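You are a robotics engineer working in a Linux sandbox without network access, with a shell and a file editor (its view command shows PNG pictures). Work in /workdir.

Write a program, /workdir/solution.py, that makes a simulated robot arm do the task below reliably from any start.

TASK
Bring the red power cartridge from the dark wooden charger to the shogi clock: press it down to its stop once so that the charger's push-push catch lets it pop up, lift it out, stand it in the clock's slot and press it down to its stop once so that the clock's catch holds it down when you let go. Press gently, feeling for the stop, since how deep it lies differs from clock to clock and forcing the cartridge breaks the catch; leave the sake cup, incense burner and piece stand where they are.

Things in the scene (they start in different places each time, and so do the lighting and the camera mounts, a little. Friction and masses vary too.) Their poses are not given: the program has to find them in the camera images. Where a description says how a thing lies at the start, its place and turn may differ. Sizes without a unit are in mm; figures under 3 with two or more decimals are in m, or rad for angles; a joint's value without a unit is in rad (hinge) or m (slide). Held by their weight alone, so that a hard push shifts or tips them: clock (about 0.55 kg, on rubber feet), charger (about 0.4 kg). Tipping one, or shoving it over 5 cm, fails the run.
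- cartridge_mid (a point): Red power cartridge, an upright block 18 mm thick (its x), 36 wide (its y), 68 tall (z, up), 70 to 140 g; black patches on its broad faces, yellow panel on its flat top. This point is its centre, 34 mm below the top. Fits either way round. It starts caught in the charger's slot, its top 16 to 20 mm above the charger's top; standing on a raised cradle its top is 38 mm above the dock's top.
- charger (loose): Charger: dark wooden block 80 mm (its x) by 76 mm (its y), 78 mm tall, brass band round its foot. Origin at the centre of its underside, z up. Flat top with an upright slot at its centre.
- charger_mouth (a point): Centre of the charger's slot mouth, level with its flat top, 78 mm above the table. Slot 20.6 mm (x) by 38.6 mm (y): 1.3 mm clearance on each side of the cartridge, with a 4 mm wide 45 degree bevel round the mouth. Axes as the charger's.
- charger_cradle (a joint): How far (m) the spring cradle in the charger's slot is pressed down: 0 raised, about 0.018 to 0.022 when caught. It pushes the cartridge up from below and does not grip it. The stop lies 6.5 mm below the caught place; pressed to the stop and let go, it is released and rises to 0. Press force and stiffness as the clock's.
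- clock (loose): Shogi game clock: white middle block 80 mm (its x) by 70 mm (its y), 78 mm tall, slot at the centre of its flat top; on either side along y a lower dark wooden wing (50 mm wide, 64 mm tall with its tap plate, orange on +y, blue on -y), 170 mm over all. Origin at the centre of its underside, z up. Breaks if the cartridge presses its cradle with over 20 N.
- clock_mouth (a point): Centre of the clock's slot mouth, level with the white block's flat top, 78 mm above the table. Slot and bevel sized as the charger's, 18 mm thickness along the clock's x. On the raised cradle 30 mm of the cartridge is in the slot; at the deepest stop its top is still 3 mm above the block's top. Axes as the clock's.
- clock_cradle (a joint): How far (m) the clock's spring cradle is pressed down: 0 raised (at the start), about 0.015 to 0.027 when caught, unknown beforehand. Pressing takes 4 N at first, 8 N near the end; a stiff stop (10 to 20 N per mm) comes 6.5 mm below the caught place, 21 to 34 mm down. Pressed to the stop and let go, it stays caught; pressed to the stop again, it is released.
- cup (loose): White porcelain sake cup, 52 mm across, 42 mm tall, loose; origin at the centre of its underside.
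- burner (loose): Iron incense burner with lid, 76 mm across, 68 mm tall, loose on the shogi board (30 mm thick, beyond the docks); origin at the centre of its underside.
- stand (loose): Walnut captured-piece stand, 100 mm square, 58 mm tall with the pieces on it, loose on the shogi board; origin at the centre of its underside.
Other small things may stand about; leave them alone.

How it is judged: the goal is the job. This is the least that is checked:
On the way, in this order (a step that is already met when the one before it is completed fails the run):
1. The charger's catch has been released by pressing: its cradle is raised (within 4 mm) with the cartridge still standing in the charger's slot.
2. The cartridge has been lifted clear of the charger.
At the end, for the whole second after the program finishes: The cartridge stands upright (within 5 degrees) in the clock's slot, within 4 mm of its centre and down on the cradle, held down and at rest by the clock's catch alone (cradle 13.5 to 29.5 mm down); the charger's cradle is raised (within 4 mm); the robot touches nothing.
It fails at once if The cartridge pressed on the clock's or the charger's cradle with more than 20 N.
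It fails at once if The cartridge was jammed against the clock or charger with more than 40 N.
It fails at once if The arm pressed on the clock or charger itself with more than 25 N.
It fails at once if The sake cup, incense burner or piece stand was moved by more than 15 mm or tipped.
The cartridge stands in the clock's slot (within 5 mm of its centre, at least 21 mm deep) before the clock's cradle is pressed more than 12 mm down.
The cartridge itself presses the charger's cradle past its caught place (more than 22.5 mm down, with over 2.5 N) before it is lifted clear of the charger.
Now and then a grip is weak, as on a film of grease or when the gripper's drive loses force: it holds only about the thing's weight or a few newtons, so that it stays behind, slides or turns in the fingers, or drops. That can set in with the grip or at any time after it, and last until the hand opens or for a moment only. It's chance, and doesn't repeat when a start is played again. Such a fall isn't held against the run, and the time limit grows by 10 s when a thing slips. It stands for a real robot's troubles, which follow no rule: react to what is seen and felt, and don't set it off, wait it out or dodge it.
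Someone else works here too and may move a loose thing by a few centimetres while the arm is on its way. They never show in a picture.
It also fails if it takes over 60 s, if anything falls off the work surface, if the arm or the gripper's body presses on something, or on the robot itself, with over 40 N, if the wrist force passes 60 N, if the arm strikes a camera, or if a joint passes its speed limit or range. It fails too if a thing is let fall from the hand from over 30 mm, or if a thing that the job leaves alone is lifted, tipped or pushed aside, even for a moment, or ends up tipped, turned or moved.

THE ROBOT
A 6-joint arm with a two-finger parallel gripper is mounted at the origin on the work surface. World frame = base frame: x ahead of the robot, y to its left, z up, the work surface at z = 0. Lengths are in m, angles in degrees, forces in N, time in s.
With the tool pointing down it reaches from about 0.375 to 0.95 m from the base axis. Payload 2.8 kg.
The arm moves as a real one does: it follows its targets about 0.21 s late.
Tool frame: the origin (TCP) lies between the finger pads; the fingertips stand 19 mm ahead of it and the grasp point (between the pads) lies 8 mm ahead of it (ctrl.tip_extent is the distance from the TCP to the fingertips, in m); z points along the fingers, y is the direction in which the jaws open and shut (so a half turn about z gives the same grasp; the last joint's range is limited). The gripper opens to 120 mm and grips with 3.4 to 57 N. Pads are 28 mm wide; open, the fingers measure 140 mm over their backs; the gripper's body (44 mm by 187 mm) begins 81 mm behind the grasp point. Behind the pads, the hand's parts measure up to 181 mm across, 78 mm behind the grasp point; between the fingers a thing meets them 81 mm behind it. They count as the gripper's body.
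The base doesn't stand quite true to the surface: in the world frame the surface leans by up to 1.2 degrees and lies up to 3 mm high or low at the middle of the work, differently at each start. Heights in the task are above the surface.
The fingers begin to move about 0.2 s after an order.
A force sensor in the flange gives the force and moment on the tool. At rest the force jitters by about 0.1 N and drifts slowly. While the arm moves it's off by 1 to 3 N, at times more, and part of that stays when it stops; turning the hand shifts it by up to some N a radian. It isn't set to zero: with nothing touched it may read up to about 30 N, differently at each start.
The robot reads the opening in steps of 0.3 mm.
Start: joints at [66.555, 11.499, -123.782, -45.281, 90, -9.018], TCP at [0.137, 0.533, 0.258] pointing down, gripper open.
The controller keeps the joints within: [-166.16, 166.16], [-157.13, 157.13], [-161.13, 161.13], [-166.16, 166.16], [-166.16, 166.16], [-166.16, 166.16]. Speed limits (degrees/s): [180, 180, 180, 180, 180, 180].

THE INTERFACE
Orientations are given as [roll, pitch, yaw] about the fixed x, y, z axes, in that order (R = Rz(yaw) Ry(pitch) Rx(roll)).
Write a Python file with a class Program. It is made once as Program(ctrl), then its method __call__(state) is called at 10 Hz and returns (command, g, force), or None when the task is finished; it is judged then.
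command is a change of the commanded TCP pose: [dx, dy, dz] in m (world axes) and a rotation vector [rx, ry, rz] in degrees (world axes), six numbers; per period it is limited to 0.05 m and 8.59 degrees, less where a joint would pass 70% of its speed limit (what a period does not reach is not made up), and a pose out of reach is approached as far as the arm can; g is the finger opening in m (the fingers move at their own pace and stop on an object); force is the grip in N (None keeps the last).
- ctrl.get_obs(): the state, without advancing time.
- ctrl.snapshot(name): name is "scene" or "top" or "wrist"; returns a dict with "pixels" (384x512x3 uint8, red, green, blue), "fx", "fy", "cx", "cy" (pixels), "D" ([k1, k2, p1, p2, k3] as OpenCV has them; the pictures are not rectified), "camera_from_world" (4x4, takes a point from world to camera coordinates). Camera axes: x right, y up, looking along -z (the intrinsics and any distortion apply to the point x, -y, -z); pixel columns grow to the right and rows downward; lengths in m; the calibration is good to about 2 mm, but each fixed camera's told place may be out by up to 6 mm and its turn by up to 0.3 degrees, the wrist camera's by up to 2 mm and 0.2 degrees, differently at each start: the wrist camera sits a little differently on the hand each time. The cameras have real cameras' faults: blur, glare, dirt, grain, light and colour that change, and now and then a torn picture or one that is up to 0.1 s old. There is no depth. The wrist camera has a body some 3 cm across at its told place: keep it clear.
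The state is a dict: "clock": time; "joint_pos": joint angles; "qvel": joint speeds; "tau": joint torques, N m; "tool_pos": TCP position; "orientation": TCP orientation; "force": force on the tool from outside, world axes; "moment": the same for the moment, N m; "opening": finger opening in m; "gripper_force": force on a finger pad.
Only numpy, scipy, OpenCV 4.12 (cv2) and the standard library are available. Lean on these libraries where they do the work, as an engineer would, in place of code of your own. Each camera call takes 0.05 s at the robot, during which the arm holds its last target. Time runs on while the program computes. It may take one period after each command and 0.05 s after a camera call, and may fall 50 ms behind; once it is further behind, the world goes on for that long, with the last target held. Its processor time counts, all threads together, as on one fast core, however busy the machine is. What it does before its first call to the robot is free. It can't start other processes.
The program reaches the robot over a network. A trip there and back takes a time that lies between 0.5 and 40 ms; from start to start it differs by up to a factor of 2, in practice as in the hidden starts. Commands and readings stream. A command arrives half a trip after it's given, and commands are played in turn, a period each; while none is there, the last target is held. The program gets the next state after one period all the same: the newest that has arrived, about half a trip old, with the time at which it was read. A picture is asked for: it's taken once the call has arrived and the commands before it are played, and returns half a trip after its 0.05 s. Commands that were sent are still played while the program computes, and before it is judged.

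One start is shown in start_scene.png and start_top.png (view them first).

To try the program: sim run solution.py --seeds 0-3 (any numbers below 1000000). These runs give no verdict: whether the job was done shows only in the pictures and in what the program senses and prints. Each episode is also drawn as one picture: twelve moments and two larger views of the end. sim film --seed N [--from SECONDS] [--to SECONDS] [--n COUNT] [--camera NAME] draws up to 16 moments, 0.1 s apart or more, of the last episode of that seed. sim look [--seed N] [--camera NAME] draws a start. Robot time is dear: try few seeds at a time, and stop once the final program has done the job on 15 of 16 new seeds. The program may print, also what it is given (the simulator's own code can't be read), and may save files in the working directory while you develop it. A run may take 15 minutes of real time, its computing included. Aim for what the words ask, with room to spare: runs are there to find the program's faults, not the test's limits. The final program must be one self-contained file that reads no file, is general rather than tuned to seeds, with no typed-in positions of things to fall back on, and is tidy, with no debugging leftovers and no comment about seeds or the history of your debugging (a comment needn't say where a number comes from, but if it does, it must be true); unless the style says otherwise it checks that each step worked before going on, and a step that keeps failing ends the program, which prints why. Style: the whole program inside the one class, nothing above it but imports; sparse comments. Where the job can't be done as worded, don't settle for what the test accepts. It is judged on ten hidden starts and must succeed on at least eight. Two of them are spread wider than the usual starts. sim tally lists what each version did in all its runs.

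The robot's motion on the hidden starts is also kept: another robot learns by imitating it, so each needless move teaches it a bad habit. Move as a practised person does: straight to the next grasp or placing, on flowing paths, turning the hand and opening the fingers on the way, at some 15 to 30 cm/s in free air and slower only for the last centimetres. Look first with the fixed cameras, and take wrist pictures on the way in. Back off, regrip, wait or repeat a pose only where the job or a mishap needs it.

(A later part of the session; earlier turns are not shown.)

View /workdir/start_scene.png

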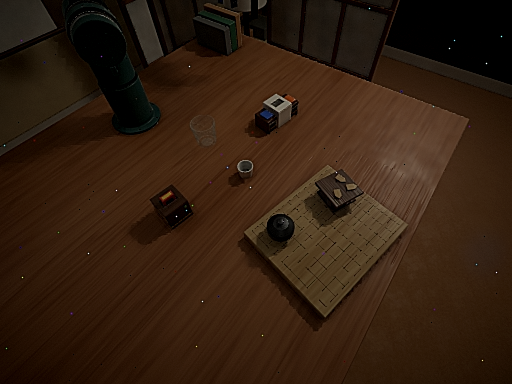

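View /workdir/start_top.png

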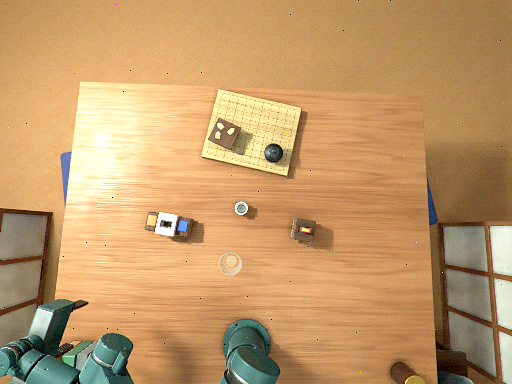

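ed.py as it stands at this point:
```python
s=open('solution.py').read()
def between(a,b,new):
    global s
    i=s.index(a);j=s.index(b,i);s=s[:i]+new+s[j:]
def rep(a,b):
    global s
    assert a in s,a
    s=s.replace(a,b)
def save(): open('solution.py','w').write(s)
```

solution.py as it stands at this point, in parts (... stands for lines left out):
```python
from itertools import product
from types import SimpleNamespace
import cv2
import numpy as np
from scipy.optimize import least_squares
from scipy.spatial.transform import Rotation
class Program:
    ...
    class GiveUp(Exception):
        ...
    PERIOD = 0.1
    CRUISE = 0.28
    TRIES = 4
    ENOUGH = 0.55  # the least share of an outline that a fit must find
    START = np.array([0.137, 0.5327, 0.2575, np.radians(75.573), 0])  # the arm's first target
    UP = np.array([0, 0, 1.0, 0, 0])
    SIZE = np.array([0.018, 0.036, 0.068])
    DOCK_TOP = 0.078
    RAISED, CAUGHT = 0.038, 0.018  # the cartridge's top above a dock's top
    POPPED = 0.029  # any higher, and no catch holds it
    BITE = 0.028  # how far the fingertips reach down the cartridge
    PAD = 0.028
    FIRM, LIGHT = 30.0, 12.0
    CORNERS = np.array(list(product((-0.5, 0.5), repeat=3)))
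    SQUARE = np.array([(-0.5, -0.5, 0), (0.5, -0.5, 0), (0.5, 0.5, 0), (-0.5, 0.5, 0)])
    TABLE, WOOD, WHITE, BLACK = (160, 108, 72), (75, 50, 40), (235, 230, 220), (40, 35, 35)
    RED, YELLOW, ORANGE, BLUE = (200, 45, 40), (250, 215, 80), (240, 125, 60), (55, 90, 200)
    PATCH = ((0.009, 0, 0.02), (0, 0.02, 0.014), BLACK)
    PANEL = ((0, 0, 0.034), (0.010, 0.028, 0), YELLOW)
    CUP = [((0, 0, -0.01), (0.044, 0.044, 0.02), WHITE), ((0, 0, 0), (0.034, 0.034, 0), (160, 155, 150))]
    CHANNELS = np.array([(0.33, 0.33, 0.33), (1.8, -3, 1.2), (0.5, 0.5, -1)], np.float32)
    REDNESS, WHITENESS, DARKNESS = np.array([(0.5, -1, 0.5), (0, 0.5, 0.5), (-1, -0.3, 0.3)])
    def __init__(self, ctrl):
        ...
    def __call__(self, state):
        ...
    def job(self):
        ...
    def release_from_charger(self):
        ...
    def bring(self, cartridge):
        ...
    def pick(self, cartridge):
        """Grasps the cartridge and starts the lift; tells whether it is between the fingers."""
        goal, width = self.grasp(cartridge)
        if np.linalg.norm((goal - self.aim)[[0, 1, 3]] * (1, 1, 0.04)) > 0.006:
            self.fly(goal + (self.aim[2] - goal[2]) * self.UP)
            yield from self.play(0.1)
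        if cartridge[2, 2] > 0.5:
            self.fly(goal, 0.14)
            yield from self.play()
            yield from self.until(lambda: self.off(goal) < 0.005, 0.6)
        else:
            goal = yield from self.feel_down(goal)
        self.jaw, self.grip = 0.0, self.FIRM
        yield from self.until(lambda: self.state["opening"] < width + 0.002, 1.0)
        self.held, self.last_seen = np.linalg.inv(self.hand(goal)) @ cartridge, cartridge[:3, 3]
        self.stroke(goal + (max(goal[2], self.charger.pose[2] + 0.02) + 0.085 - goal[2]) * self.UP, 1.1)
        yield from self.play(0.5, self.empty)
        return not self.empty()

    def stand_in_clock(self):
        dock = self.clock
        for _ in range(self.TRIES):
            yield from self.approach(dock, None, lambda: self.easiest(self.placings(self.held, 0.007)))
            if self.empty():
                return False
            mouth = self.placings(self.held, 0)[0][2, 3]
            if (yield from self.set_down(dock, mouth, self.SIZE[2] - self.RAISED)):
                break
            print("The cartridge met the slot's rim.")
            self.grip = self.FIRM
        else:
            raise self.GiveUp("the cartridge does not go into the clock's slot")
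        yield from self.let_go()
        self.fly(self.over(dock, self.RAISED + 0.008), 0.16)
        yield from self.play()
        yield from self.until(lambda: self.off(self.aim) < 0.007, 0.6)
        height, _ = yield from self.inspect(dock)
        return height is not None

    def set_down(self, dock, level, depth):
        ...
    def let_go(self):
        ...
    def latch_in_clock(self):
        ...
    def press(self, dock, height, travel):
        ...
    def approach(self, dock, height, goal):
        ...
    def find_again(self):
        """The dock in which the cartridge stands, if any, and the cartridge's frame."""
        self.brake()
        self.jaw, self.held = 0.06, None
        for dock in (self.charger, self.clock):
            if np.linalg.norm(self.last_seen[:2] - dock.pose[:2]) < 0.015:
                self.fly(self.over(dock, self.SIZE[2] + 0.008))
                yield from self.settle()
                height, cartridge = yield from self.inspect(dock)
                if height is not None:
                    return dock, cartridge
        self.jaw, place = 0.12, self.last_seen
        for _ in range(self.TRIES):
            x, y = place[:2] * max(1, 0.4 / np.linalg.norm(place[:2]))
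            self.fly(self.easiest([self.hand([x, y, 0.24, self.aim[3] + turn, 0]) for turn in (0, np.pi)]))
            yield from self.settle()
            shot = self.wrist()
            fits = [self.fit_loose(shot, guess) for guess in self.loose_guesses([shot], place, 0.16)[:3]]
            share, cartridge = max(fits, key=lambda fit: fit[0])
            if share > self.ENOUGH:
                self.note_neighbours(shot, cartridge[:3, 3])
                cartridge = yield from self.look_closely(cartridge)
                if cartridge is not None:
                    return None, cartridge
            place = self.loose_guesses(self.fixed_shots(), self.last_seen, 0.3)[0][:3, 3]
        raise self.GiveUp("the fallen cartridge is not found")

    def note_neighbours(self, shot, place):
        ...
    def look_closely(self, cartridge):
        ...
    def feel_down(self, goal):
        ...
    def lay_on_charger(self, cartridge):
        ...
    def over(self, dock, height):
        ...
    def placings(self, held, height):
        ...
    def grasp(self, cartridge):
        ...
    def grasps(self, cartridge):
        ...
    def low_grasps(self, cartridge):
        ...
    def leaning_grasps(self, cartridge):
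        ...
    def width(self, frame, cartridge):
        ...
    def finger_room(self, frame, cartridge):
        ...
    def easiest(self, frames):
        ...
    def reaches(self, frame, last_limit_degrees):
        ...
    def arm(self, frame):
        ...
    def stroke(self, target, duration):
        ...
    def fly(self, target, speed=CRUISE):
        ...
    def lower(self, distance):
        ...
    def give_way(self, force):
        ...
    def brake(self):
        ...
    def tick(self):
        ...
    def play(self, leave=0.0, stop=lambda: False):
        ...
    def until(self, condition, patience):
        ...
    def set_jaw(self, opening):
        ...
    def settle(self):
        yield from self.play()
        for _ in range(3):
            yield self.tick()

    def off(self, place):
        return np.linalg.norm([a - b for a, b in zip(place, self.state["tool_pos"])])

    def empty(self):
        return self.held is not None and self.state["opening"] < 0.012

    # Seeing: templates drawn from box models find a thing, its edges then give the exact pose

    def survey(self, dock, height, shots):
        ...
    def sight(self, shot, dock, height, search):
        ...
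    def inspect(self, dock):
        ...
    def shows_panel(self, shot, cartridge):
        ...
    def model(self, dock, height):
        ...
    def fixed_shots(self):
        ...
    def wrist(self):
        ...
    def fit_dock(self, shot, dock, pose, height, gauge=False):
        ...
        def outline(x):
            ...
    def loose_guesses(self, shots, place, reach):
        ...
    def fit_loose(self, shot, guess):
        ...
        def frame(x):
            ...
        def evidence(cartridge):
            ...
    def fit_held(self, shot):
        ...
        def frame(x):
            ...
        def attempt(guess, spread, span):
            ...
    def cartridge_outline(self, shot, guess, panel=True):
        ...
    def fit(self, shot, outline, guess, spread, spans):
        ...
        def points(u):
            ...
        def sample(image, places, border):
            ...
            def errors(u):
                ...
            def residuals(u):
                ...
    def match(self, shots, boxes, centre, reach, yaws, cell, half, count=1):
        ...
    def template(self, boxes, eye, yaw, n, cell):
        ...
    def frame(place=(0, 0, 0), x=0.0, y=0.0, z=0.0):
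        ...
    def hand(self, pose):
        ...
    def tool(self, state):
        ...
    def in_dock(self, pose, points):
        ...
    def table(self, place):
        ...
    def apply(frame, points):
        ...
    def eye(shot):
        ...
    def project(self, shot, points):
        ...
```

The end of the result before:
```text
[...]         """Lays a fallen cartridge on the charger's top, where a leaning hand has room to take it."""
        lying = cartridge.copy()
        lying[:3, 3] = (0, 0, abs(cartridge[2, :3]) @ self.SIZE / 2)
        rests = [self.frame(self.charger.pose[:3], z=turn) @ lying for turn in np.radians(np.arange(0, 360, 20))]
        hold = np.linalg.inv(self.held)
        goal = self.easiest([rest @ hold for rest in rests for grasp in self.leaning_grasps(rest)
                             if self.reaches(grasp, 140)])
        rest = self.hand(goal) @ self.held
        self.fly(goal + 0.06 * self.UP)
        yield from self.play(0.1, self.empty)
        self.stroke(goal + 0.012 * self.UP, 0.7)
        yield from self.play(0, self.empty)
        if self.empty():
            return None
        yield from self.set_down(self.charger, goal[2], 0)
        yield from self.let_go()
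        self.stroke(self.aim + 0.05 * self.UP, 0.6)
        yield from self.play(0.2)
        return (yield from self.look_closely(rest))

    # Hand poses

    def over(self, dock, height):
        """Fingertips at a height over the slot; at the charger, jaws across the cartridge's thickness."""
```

```bash
cd /workdir; python3 show.py pw 217613745; python3 - <<'E'
import pickle,numpy as np
np.set_printoptions(precision=1,suppress=True)
L=pickle.load(open('data/run_217613745.pkl','rb'))[0]
for i in range(1,len(L)):
    if 'find_again' in L[i][3] and 'find_again' not in L[i-1][3]:
        print()
        for st,p,g,ph in L[i-10:i+1]: print('%.1f'%st['clock'],ph[-25:],st['tool_pos']*1000,st['force'],round(st['opening']*1000,1),round(st['gripper_force'],1))
E
python3 show.py l 217588304 | grep -A6 'lay_on_charger/set_down' | tail -13 | cut -c1-120
```

View /workdir/t.png

```text
== data/run_217613745.pkl

12.8 nd_in_clock/approach/play [ 598.8 -219.3  193.8] [ 1.   6.2 -1.4] 17.8 30.0
12.9 nd_in_clock/approach/play [ 598.7 -192.8  193.2] [ 1.5  6.1 -1.8] 17.8 30.0
13.0 nd_in_clock/approach/play [ 600.  -165.5  193.6] [ 2.3  6.1 -1.9] 17.8 30.0
13.1 nd_in_clock/approach/play [ 601.2 -137.7  193.7] [ 1.3  6.7 -2.8] 17.8 30.0
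13.2 nd_in_clock/approach/play [ 602.3 -109.6  193.8] [ 2.   6.  -2.1] 17.8 30.0
13.3 nd_in_clock/approach/play [603.5 -81.4 193.7] [ 2.4  6.6 -2.7] 17.8 30.0
13.4 nd_in_clock/approach/play [604.6 -53.2 193.7] [ 1.6  6.1 -2.7] 17.8 30.0
13.5 nd_in_clock/approach/play [605.8 -25.1 193.7] [ 1.7  5.3 -2.1] 17.8 30.0
13.6 nd_in_clock/approach/play [606.5   3.1 194. ] [ 1.9  6.1 -1.3] 24.5 0.0
13.7 nd_in_clock/approach/play [605.6  30.9 193.8] [ 0.9  5.2 -1. ] 25.7 0.0
13.8 find_again/settle/play [607.3  57.  196.4] [ 1.5  5.7 -0.6] 10.5 0.0

19.9 bring/pick/feel_down [644.3  37.8  32.1] [ 3.3  8.1 -0.9] 86.1 0.0
20.0 bring/pick/until [644.2  37.8  30.7] [ 3.2  8.1 -0.8] 86.1 0.0
20.1 bring/pick/until [644.2  37.8  29.4] [ 3.3  8.1 -1. ] 86.1 0.0
20.2 bring/pick/until [644.1  37.8  28.6] [ 3.3  8.1 -0.8] 86.1 0.0
20.3 bring/pick/until [644.2  37.8  28.4] [ 3.7  8.2 -0.9] 70.4 0.0
20.4 bring/pick/play [644.3  37.7  28.4] [ 3.2  8.2 -0.4] 67.7 30.0
20.5 bring/pick/play [644.3  37.7  28.4] [ 3.1  8.  -0.4] 67.7 30.0
20.6 bring/pick/play [644.3  37.7  28.4] [ 3.5  8.1 -0.8] 68.0 4.0
20.7 bring/pick/play [644.2  37.7  30.3] [ 2.5  8.  -3.2] 68.0 3.6
20.8 bring/pick/play [647.   37.5  42.3] [ 3.8  7.2 -1.6] 50.5 0.0
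20.9 find_again/settle/play [647.1  37.6  57.6] [ 3.1  8.2 -2. ] 7.9 0.0

35.3 bring/pick/until [ 618.9 -270.9  113.4] [ 4.3  5.3 -1.4] 54.0 0.0
35.4 bring/pick/until [ 618.9 -270.9  112.4] [ 3.7  5.5 -1.6] 54.0 0.0
35.5 bring/pick/until [ 619.  -270.9  111.8] [ 3.8  6.1 -1.5] 54.0 0.0
35.6 bring/pick/until [ 619.  -271.   111.7] [ 4.   6.2 -1.2] 38.5 0.0
35.7 bring/pick/play [ 619.  -271.   111.7] [ 3.6  6.2 -1.1] 35.6 30.0
35.8 bring/pick/play [ 619.  -271.   111.7] [ 3.8  5.9 -1.1] 35.9 12.6
35.9 bring/pick/play [ 619.1 -271.   111.7] [ 4.1  6.  -1.1] 35.9 5.4
36.0 bring/pick/play [ 619.  -271.   111.7] [ 4.2  6.2 -1.5] 35.9 5.4
36.1 bring/pick/play [ 617.8 -270.5  114.3] [ 3.5  6.4 -3.1] 35.9 5.4
36.2 bring/pick/play [ 618.2 -270.9  124. ] [ 4.7  5.2 -0.6] 21.6 0.0
36.3 find_again/settle/play [ 617.9 -270.8  134.4] [ 4.3  7.  -2.1] 2.6 0.0
23.26 ring/lay_on_charger/set_down [ 479.3 -174.2  117.5] [ 0.4 -0.2  4.5] [ 3.3  3.4 -2. ] 35.9 12.0
23.36 ring/lay_on_charger/set_down [ 479.2 -174.2  116.2] [ 0.3 -0.2  4.5] [ 4.   3.3 -1.5] 35.9 12.0
23.46 ring/lay_on_charger/set_down [ 479.2 -174.2  114.9] [ 0.3 -0.2  4.5] [ 3.1  3.6 -1.8] 35.9 12.0
23.56 ring/lay_on_charger/set_down [ 479.1 -174.1  113.3] [ 0.1 -0.1  4.5] [ 4.3  3.7 -1.8] 35.9 12.0
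23.66 ring/lay_on_charger/set_down [ 479.  -174.1  111.9] [ 0.1 -0.1  4.5] [ 3.8  3.8 -1.4] 35.9 12.0
23.76 ring/lay_on_charger/set_down [ 479.  -174.1  110.4] [ 0.1 -0.1  4.5] [ 3.7  3.4 -1.7] 35.9 12.0
23.86 ring/lay_on_charger/set_down [ 479.  -174.1  108.9] [ 0.1 -0.1  4.5] [ 3.5  3.2 -1.4] 35.9 12.0
23.96 bring/lay_on_charger/let_go [ 479.1 -174.2  107.7] [ 0.2 -0.2  3.3] [2.  3.4 2.2] 35.9 12.0
24.06 bring/lay_on_charger/play [ 480.2 -174.6  107.6] [ 1.3 -0.6 -0.2] [0.9 4.7 8.6] 35.9 12.0
24.16 bring/lay_on_charger/play [ 480.8 -174.9  107.6] [ 1.9 -0.9 -9.4] [-1.4  6.4 15. ] 35.9 12.0
24.26 bring/lay_on_charger/play [ 479.1 -174.2  105.8] [  0.2  -0.2 -23.6] [ 2.7  4.  -1.4] 49.9 0.0
24.36 bring/lay_on_charger/play [ 477.6 -173.6  106.8] [ -1.3   0.4 -35.2] [ 1.9  3.1 -2.2] 55.2 0.0
24.46 ger/look_closely/settle/play [ 478.1 -173.9  115.9] [ -0.8  -0.3 -35.3] [ 3.5  3.  -0.7] 55.8 0.0
```

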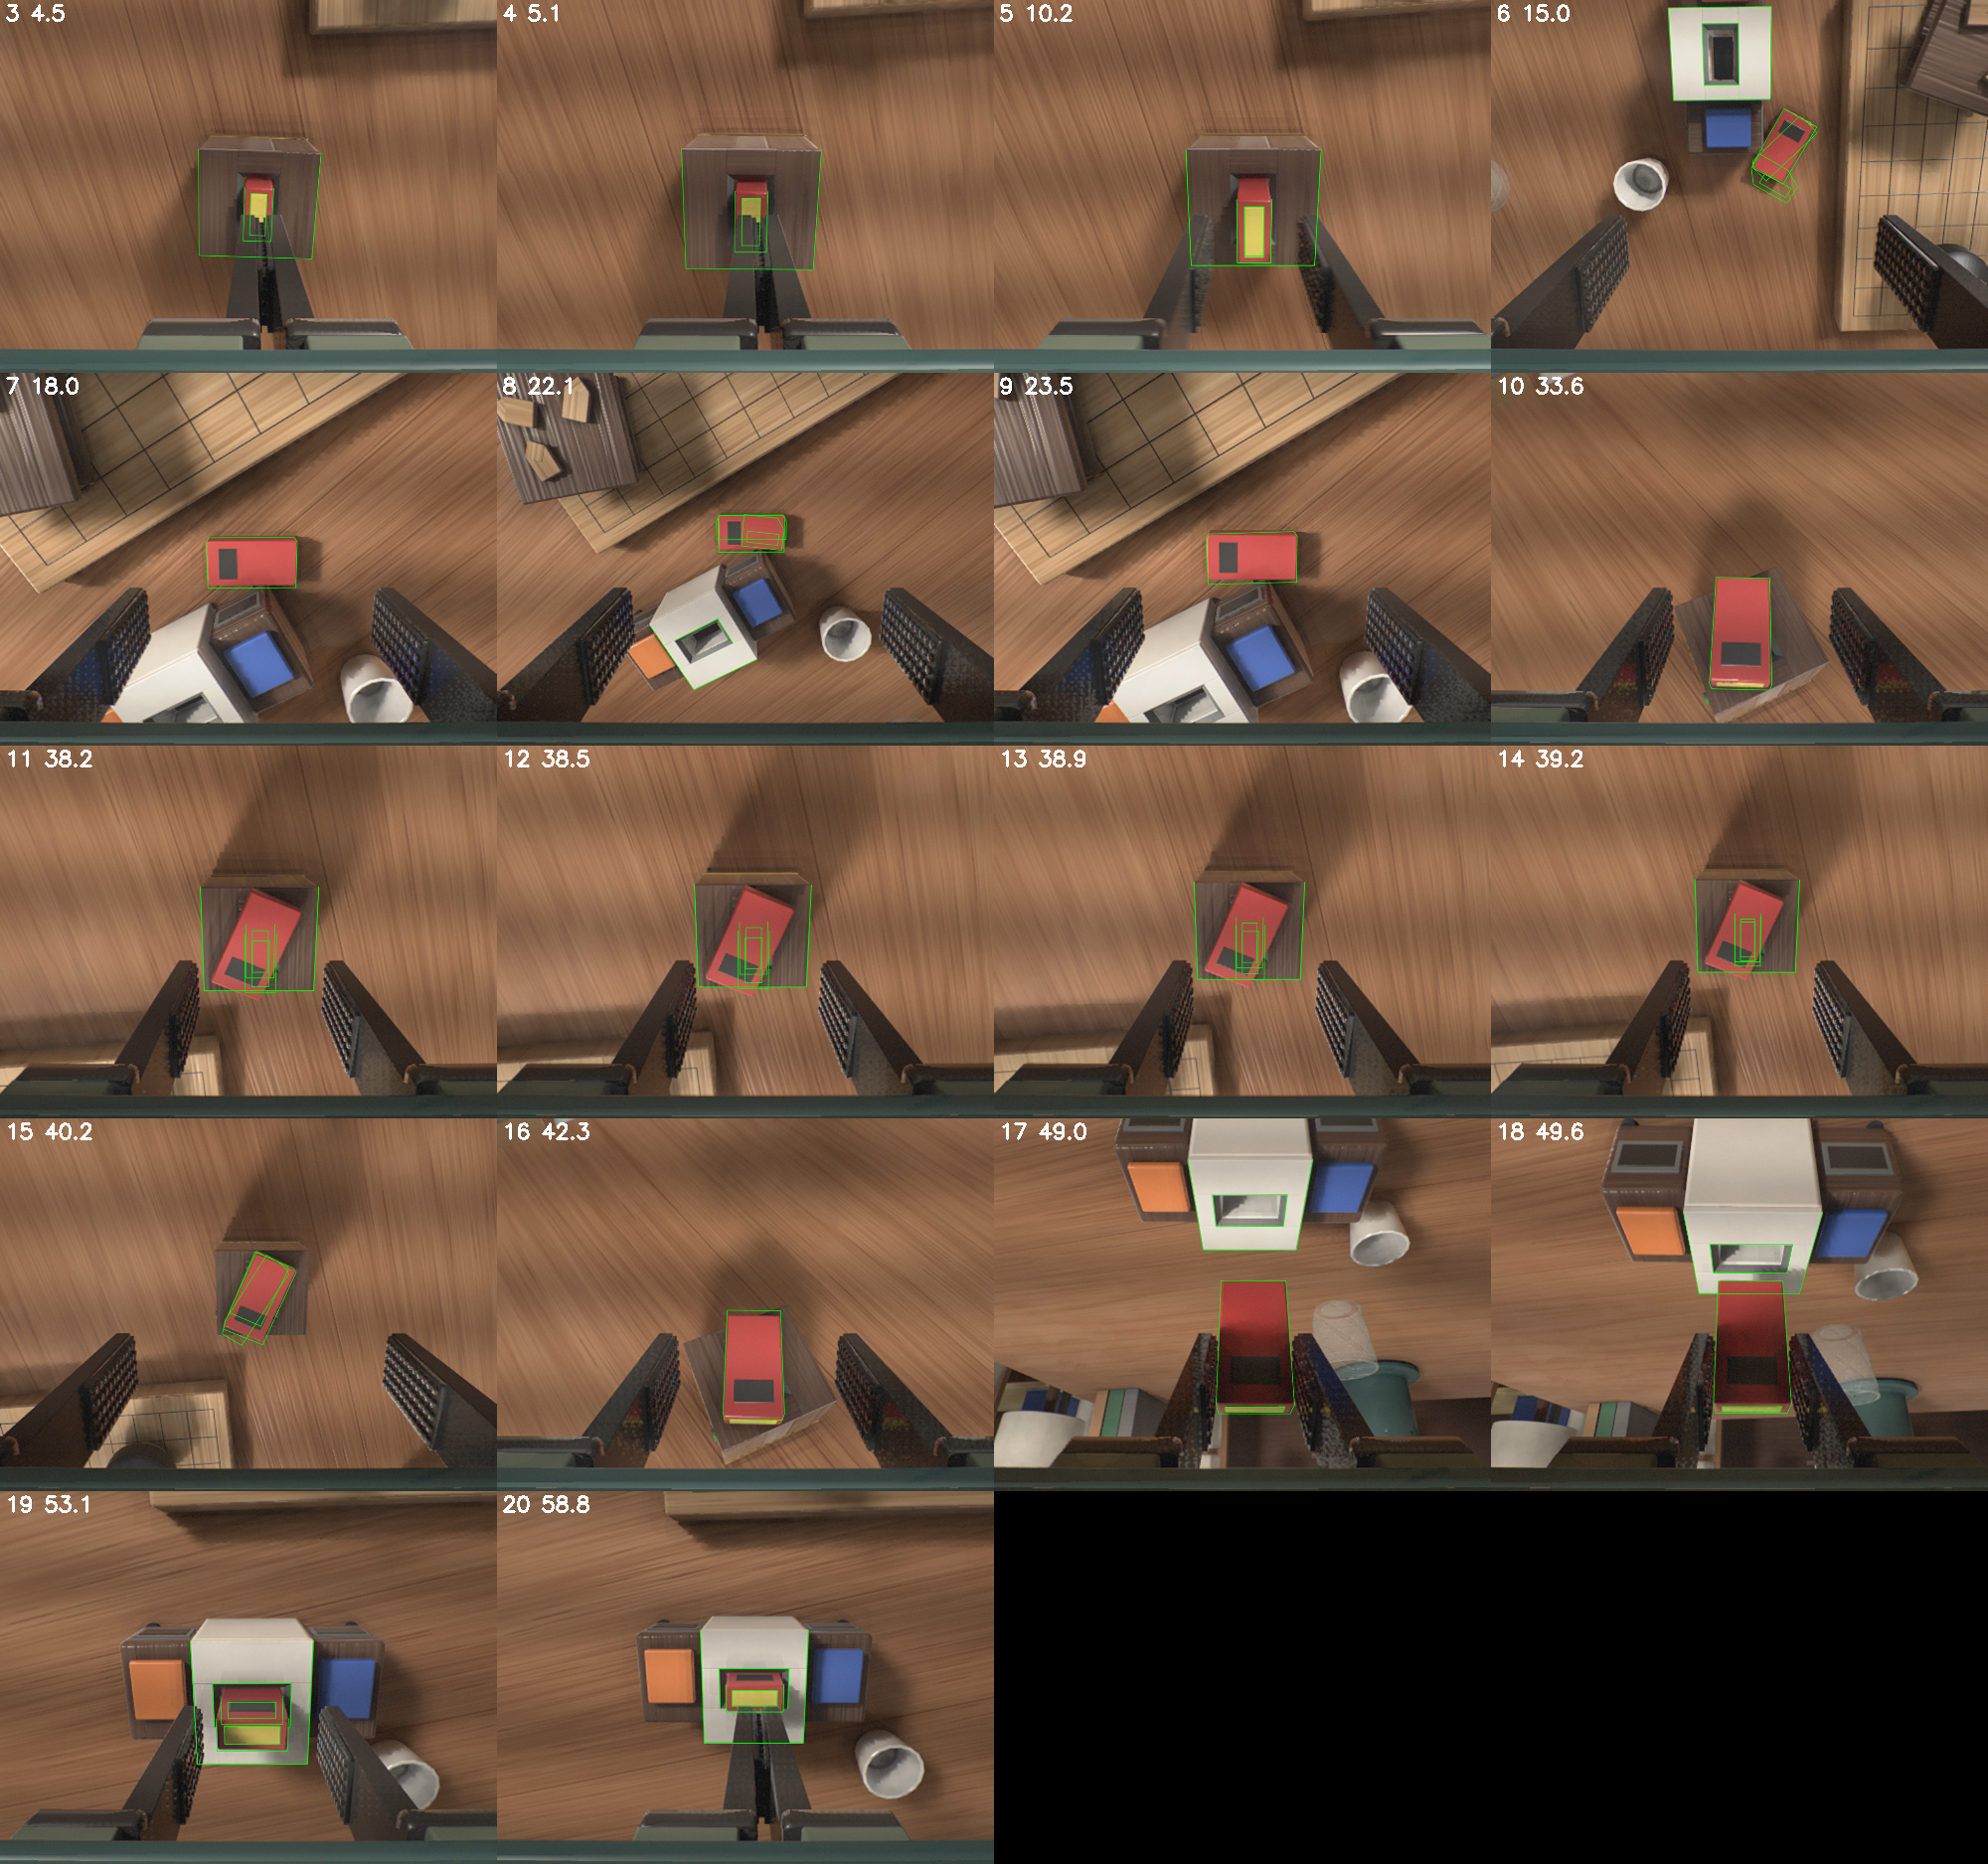

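```bash
cd /workdir; python3 - <<'E'
from ed import *
between("        self.jaw, self.grip = 0.0, self.FIRM","    def stand_in_clock",'''        lift = 0.085 + max(0, self.charger.pose[2] + 0.02 - goal[2])
        for _ in range(self.TRIES):
            self.jaw, self.grip = 0.0, self.FIRM
            self.held, self.last_seen = np.linalg.inv(self.hand(goal)) @ cartridge, cartridge[:3, 3]
            yield from self.until(lambda: self.empty() or not self.weak(), 0.8)
            self.stroke(goal + lift * self.UP, 1.1)
            yield from self.play(0.8, self.weak)
            if self.empty() or not self.weak():
                yield from self.play(0.5, self.empty)
                return not self.empty()
            print("The grip has lost its force; gripping again.")
            self.brake()
            self.jaw, self.held = width + 0.018, None
            self.stroke(goal, 0.3)
            yield from self.settle()
        raise self.GiveUp("the gripper does not hold its force")

''')
rep("    def empty(self):",'''    def weak(self):
        return self.state["gripper_force"] < self.grip / 2

    def empty(self):''')
rep('''        self.jaw, self.held = 0.06, None
''','''        upright = self.held is None or (self.tool(self.state) @ self.held)[2, 2] > 0.7
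        self.jaw, self.held = 0.06, None
''')
rep("            if np.linalg.norm(self.last_seen[:2] - dock.pose[:2]) < 0.015:","            if upright and np.linalg.norm(self.last_seen[:2] - dock.pose[:2]) < 0.015:")
save()
E
cat solution.py wrap.txt > dev.py; cat >> dev.py <<'E'
    k=0;n=0
    def hook(s,r,ph):
        if r is None: return r
        if s.k==0 and s.held is not None:
            s.n+=1
            if s.n>4: return r[0],r[1],3.4
        if s.k==0 and s.n and s.held is None: s.k=1;s.n=0
        if s.k==1 and s.held is not None and s.sent[2]>s.charger.pose[2]+.045 and s.n<4:
            s.n+=1; return r[0],.02,r[2]
        return r
E
sim run dev.py --seeds 26; python3 show.py s
```

```text
seed 26: ran (32.58 s, 0.32 s of it while the program computed)
  peaks (forces smoothed over 0.04 s; joint_speed as a share of its limit): {'wrist_N': 11.19, 'joint_speed': 0.21}
  printed:
    The grip has lost its force; gripping again.
    The cartridge got away; looking for it.
    Done: the clock's catch holds the cartridge.
    run_217980131
seed 26 drawn, picture: /workdir/pics/film_45_26.png
1 run
== data/run_217980131.pkl
press 3.3s z10.6/-0.3 xy2.7 d7.4 | pick 3.0s z1.6/-1.9 xy1.4 | pick 2.1s z0.6/-2.2 xy1.3 | insert 2.0s z1.7/-0.5 xy0.7 | press 8.1s z10.9/-0.1 xy2.6 d30.7 q6 136 pics 11
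```

```bash
cd /workdir; sim run solution.py --seeds 100-107
```

```text
seed 100: ran (27.89 s, 0.29 s of it while the program computed)
  peaks (forces smoothed over 0.04 s; joint_speed as a share of its limit): {'wrist_N': 11.83, 'joint_speed': 0.28}
  printed:
    The grip has lost its force; gripping again.
    Done: the clock's catch holds the cartridge.
seed 101: ran (28.07 s, 0.28 s of it while the program computed)
  peaks (forces smoothed over 0.04 s; joint_speed as a share of its limit): {'wrist_N': 11.16, 'joint_speed': 0.23}
  printed:
    Done: the clock's catch holds the cartridge.
seed 102: ran (27.61 s, 0.3 s of it while the program computed)
  peaks (forces smoothed over 0.04 s; joint_speed as a share of its limit): {'wrist_N': 12.74, 'joint_speed': 0.23}; upsets: ['clock was moved 26 mm at 12.2 s']
  printed:
    Done: the clock's catch holds the cartridge.
seed 103: ran (26.49 s, 0.28 s of it while the program computed)
  peaks (forces smoothed over 0.04 s; joint_speed as a share of its limit): {'wrist_N': 10.33, 'joint_speed': 0.26}; upsets: ['clock was moved 18 mm at 1.9 s']
  printed:
    Done: the clock's catch holds the cartridge.
seed 104: ran (22.9 s, 0.3 s of it while the program computed)
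  peaks (forces smoothed over 0.04 s; joint_speed as a share of its limit): {'wrist_N': 12.21, 'joint_speed': 0.24}
  printed:
    Done: the clock's catch holds the cartridge.
seed 105: ran (25.7 s, 0.31 s of it while the program computed)
  peaks (forces smoothed over 0.04 s; joint_speed as a share of its limit): {'wrist_N': 12.49, 'joint_speed': 0.24}; upsets: ['clock was moved 29 mm at 11.6 s']
  printed:
    Done: the clock's catch holds the cartridge.
seed 106: ran (28.69 s, 0.29 s of it while the program computed)
  peaks (forces smoothed over 0.04 s; joint_speed as a share of its limit): {'wrist_N': 11.08, 'joint_speed': 0.21}
  printed:
    Done: the clock's catch holds the cartridge.
seed 107: ran (25.28 s, 0.29 s of it while the program computed)
  peaks (forces smoothed over 0.04 s; joint_speed as a share of its limit): {'wrist_N': 10.66, 'joint_speed': 0.27}
  printed:
    Done: the clock's catch holds the cartridge.
seed 100 drawn, picture: /workdir/pics/film_53_100.png
seed 101 drawn, picture: /workdir/pics/film_53_101.png
seed 102 drawn, picture: /workdir/pics/film_53_102.png
seed 103 drawn, picture: /workdir/pics/film_53_103.png
seed 104 drawn, picture: /workdir/pics/film_53_104.png
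seed 105 drawn, picture: /workdir/pics/film_53_105.png
seed 106 drawn, picture: /workdir/pics/film_53_106.png
seed 107 drawn, picture: /workdir/pics/film_53_107.png
8 run
```

```bash
cd /workdir; sim run solution.py --seeds 108-115 | grep -v drawn; python3 - <<'E'
import cv2,glob,numpy as np
for name,R in(('t.png',range(100,108)),('t2.png',range(108,116))):
    o=[]
    for s in R:
        im=cv2.imread(glob.glob(f'pics/film_*_{s}.png')[0])
        a=cv2.resize(im[30:200,50:260],(370,300),interpolation=cv2.INTER_CUBIC);b=cv2.resize(im[480:650,950:1160],(370,300),interpolation=cv2.INTER_CUBIC)
        t=np.hstack([a,b,im[720:1020,185:435]]);cv2.putText(t,str(s),(5,290),0,.8,(255,255,255),2);o.append(t)
    cv2.imwrite(name,np.vstack([np.hstack(o[i:i+2]) for i in range(0,8,2)]))
E
```

View /workdir/t.png

View /workdir/t2.png

```text
seed 108: ran (24.0 s, 0.31 s of it while the program computed)
  peaks (forces smoothed over 0.04 s; joint_speed as a share of its limit): {'wrist_N': 11.02, 'joint_speed': 0.28}; upsets: ['clock was moved 27 mm at 10.8 s']
  printed:
    Done: the clock's catch holds the cartridge.
seed 109: ran (25.09 s, 0.31 s of it while the program computed)
  peaks (forces smoothed over 0.04 s; joint_speed as a share of its limit): {'wrist_N': 10.14, 'joint_speed': 0.23}
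  printed:
    Done: the clock's catch holds the cartridge.
seed 110: ran (26.64 s, 0.3 s of it while the program computed)
  peaks (forces smoothed over 0.04 s; joint_speed as a share of its limit): {'wrist_N': 11.99, 'joint_speed': 0.25}
  printed:
    Done: the clock's catch holds the cartridge.
seed 111: ran (26.21 s, 0.32 s of it while the program computed)
  peaks (forces smoothed over 0.04 s; joint_speed as a share of its limit): {'wrist_N': 11.89, 'joint_speed': 0.32}
  printed:
    Done: the clock's catch holds the cartridge.
seed 112: ran (24.23 s, 0.3 s of it while the program computed)
  peaks (forces smoothed over 0.04 s; joint_speed as a share of its limit): {'wrist_N': 10.54, 'joint_speed': 0.22}
  printed:
    Done: the clock's catch holds the cartridge.
seed 113: ran (25.19 s, 0.3 s of it while the program computed)
  peaks (forces smoothed over 0.04 s; joint_speed as a share of its limit): {'wrist_N': 11.95, 'joint_speed': 0.22}
  printed:
    Done: the clock's catch holds the cartridge.
seed 114: ran (28.6 s, 0.3 s of it while the program computed)
  peaks (forces smoothed over 0.04 s; joint_speed as a share of its limit): {'wrist_N': 11.81, 'joint_speed': 0.26}
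  printed:
    Done: the clock's catch holds the cartridge.
seed 115: ran (25.19 s, 0.3 s of it while the program computed)
  peaks (forces smoothed over 0.04 s; joint_speed as a share of its limit): {'wrist_N': 10.91, 'joint_speed': 0.24}
  printed:
    Done: the clock's catch holds the cartridge.
8 run
```

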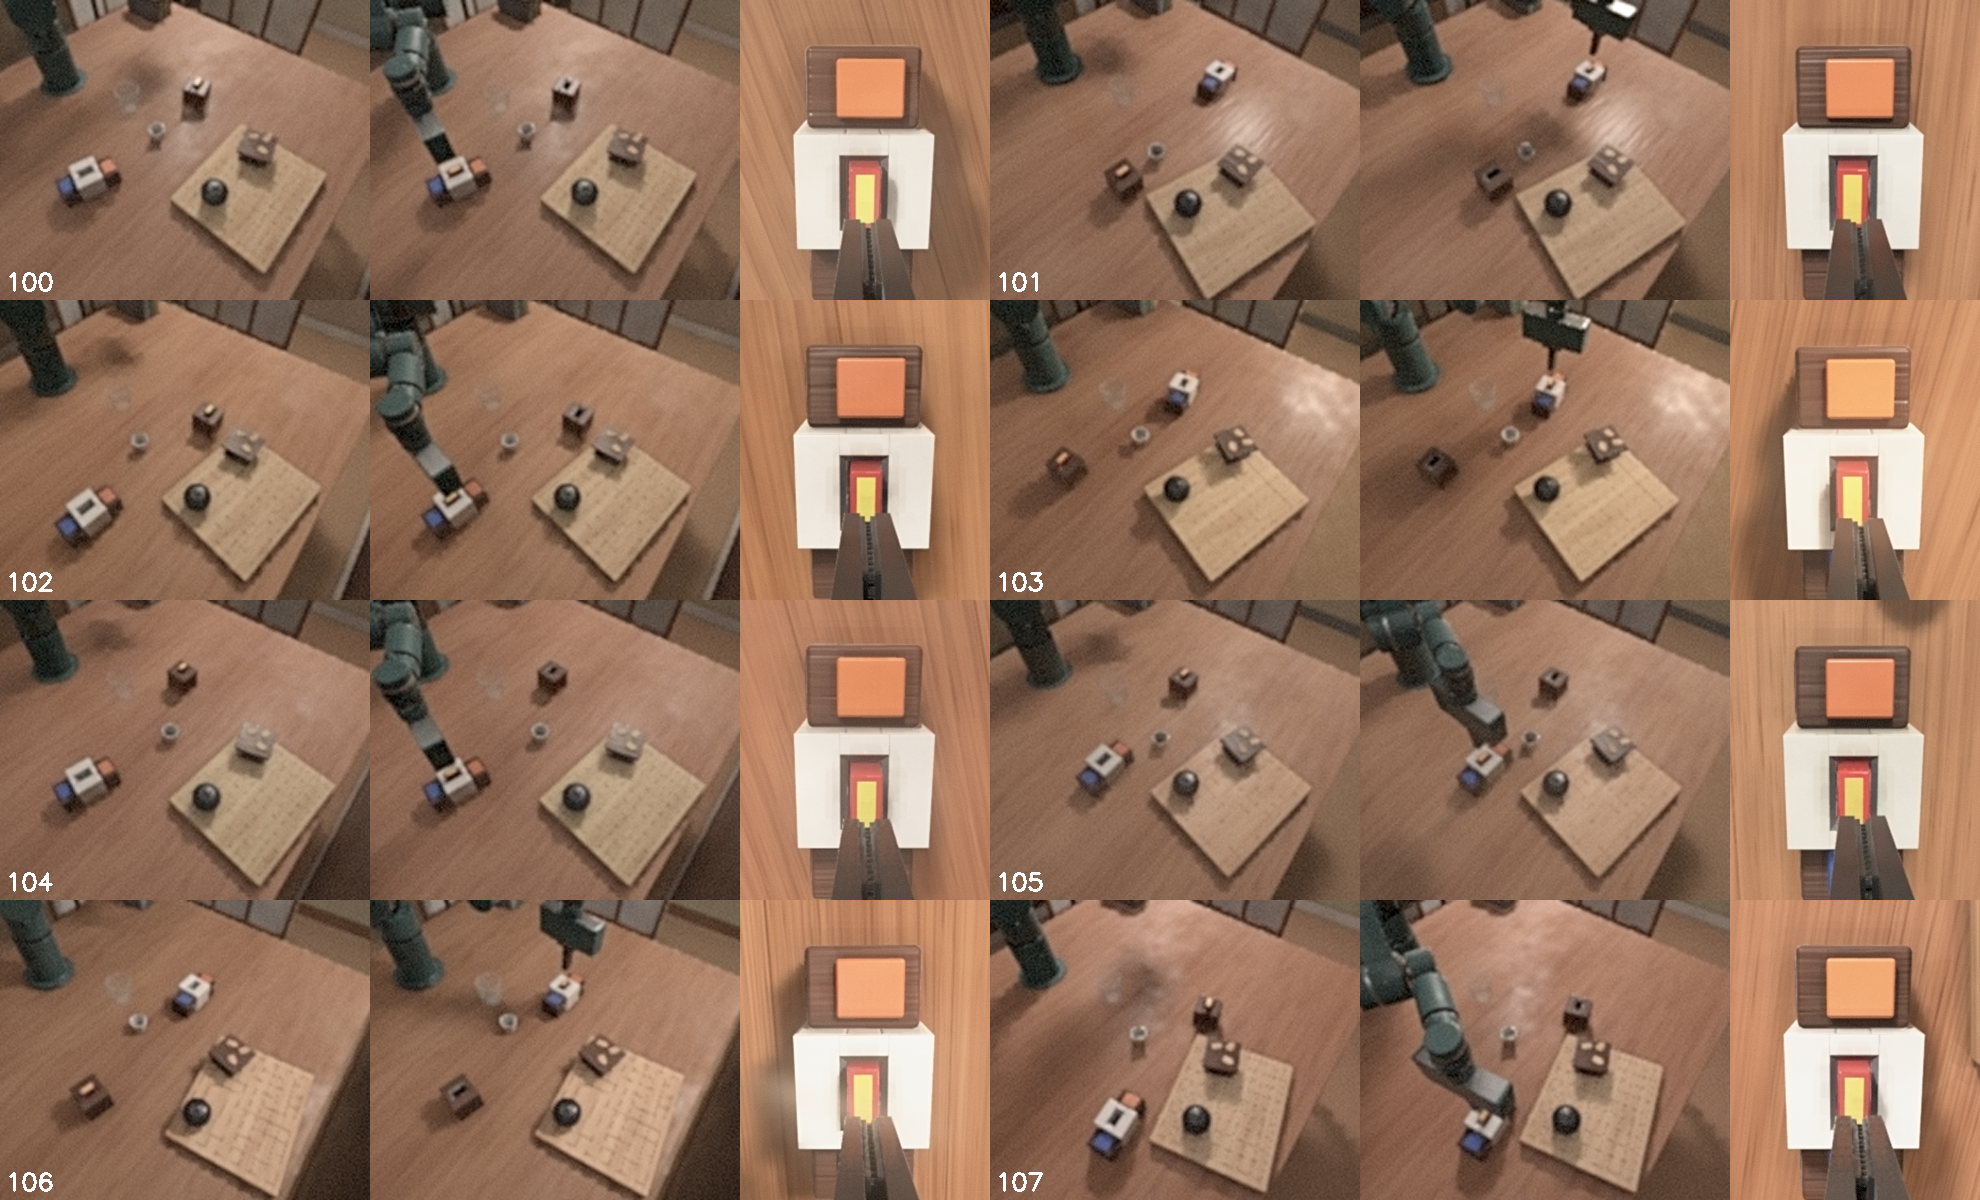

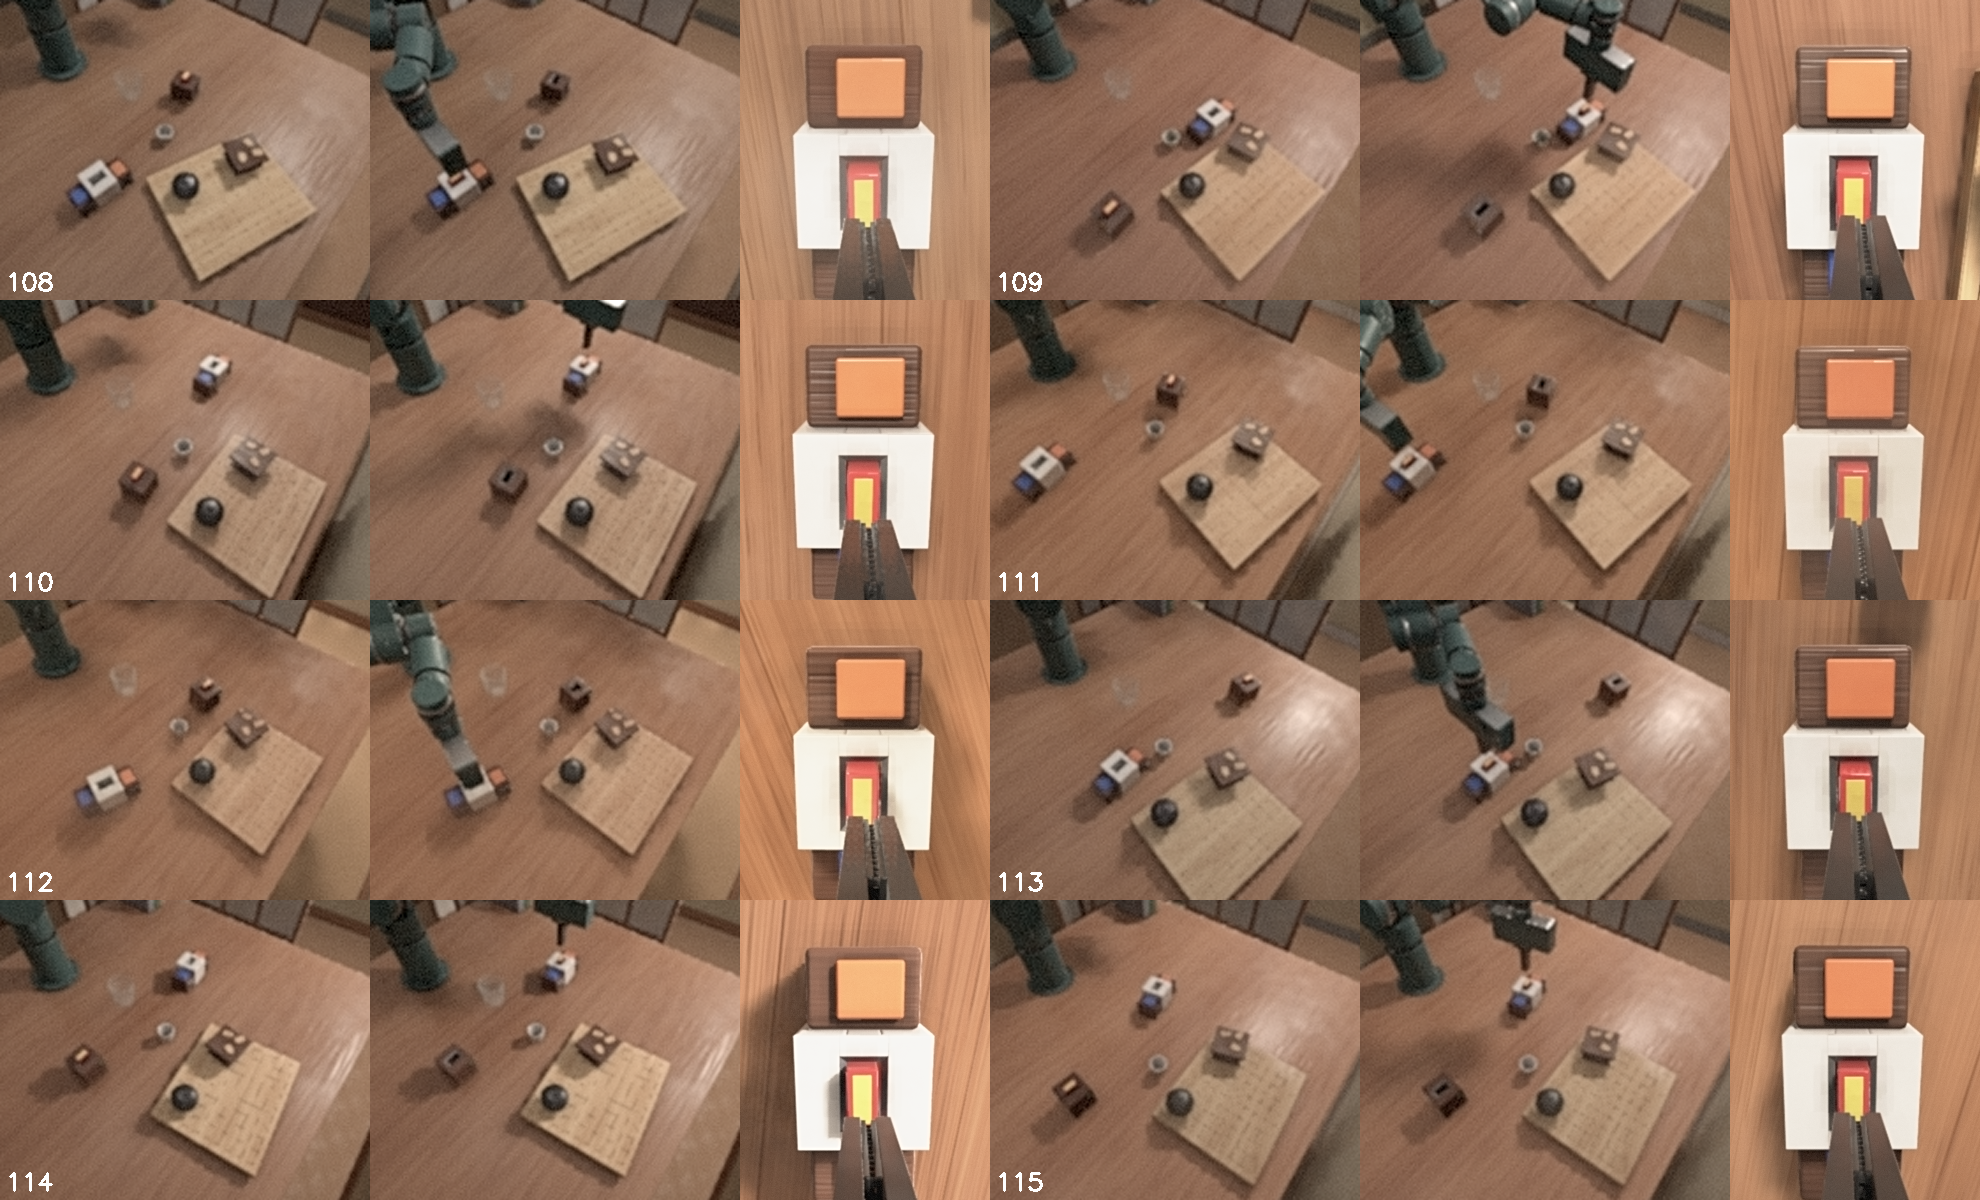

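```bash
cd /workdir; sim tally | tail -20; grep -niE 'seed|debug|pickle|open\(' solution.py; python3 - <<'E'
import ast,re
s=open('solution.py').read();t=ast.parse(s)
print([type(n).__name__ for n in t.body])
print('unused:',[f.name for f in t.body[-1].body if isinstance(f,ast.FunctionDef) and f.name[0]!='_' and 'self.'+f.name not in s])
E
```

```text
versions 1-1: 2 runs
version 2, grab.py: 14 runs, on seeds 2-15; peak wrist force 1 N, highest fall 0 mm, largest shift of a thing to be left alone 0 mm
version 3, probe.py: 1 runs, on seeds 1; peak wrist force 16 N, highest fall 0 mm, largest shift of a thing to be left alone 0 mm
version 4, dev.py: 1 runs, on seeds 0; peak wrist force 18 N, highest fall 0 mm, largest shift of a thing to be left alone 0 mm
version 5, dev.py: 6 runs, on seeds 2-7; peak wrist force 14 N, highest fall 4 mm, largest shift of a thing to be left alone 0 mm
version 6, dev.py: 1 runs, on seeds 7; peak wrist force 11 N, highest fall 105 mm, largest shift of a thing to be left alone 0 mm
version 7, dev.py: 4 runs, on seeds 8-11; peak wrist force 60 N, highest fall 95 mm, largest shift of a thing to be left alone 0 mm
version 8, dev.py: 4 runs, on seeds 9-10,12-13; peak wrist force 18 N, highest fall 112 mm, largest shift of a thing to be left alone 32 mm
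version 9, dev.py: 2 runs, on seeds 12-13; peak wrist force 16 N, highest fall 99 mm, largest shift of a thing to be left alone 0 mm
version 10, dev.py: 6 runs, on seeds 20-25; peak wrist force 14 N, highest fall 0 mm, largest shift of a thing to be left alone 0 mm
version 11, dev.py: 3 runs, on seeds 12,14,23; peak wrist force 16 N, highest fall 112 mm, largest shift of a thing to be left alone 0 mm
version 12, dev.py: 1 runs, on seeds 26; peak wrist force 11 N, highest fall 8 mm, largest shift of a thing to be left alone 0 mm
version 13, solution.py as it stands: 16 runs, on seeds 100-115; peak wrist force 13 N, highest fall 0 mm, largest shift of a thing to be left alone 0 mm
['ImportFrom', 'ImportFrom', 'Import', 'Import', 'ImportFrom', 'ImportFrom', 'ClassDef']
unused: []
```

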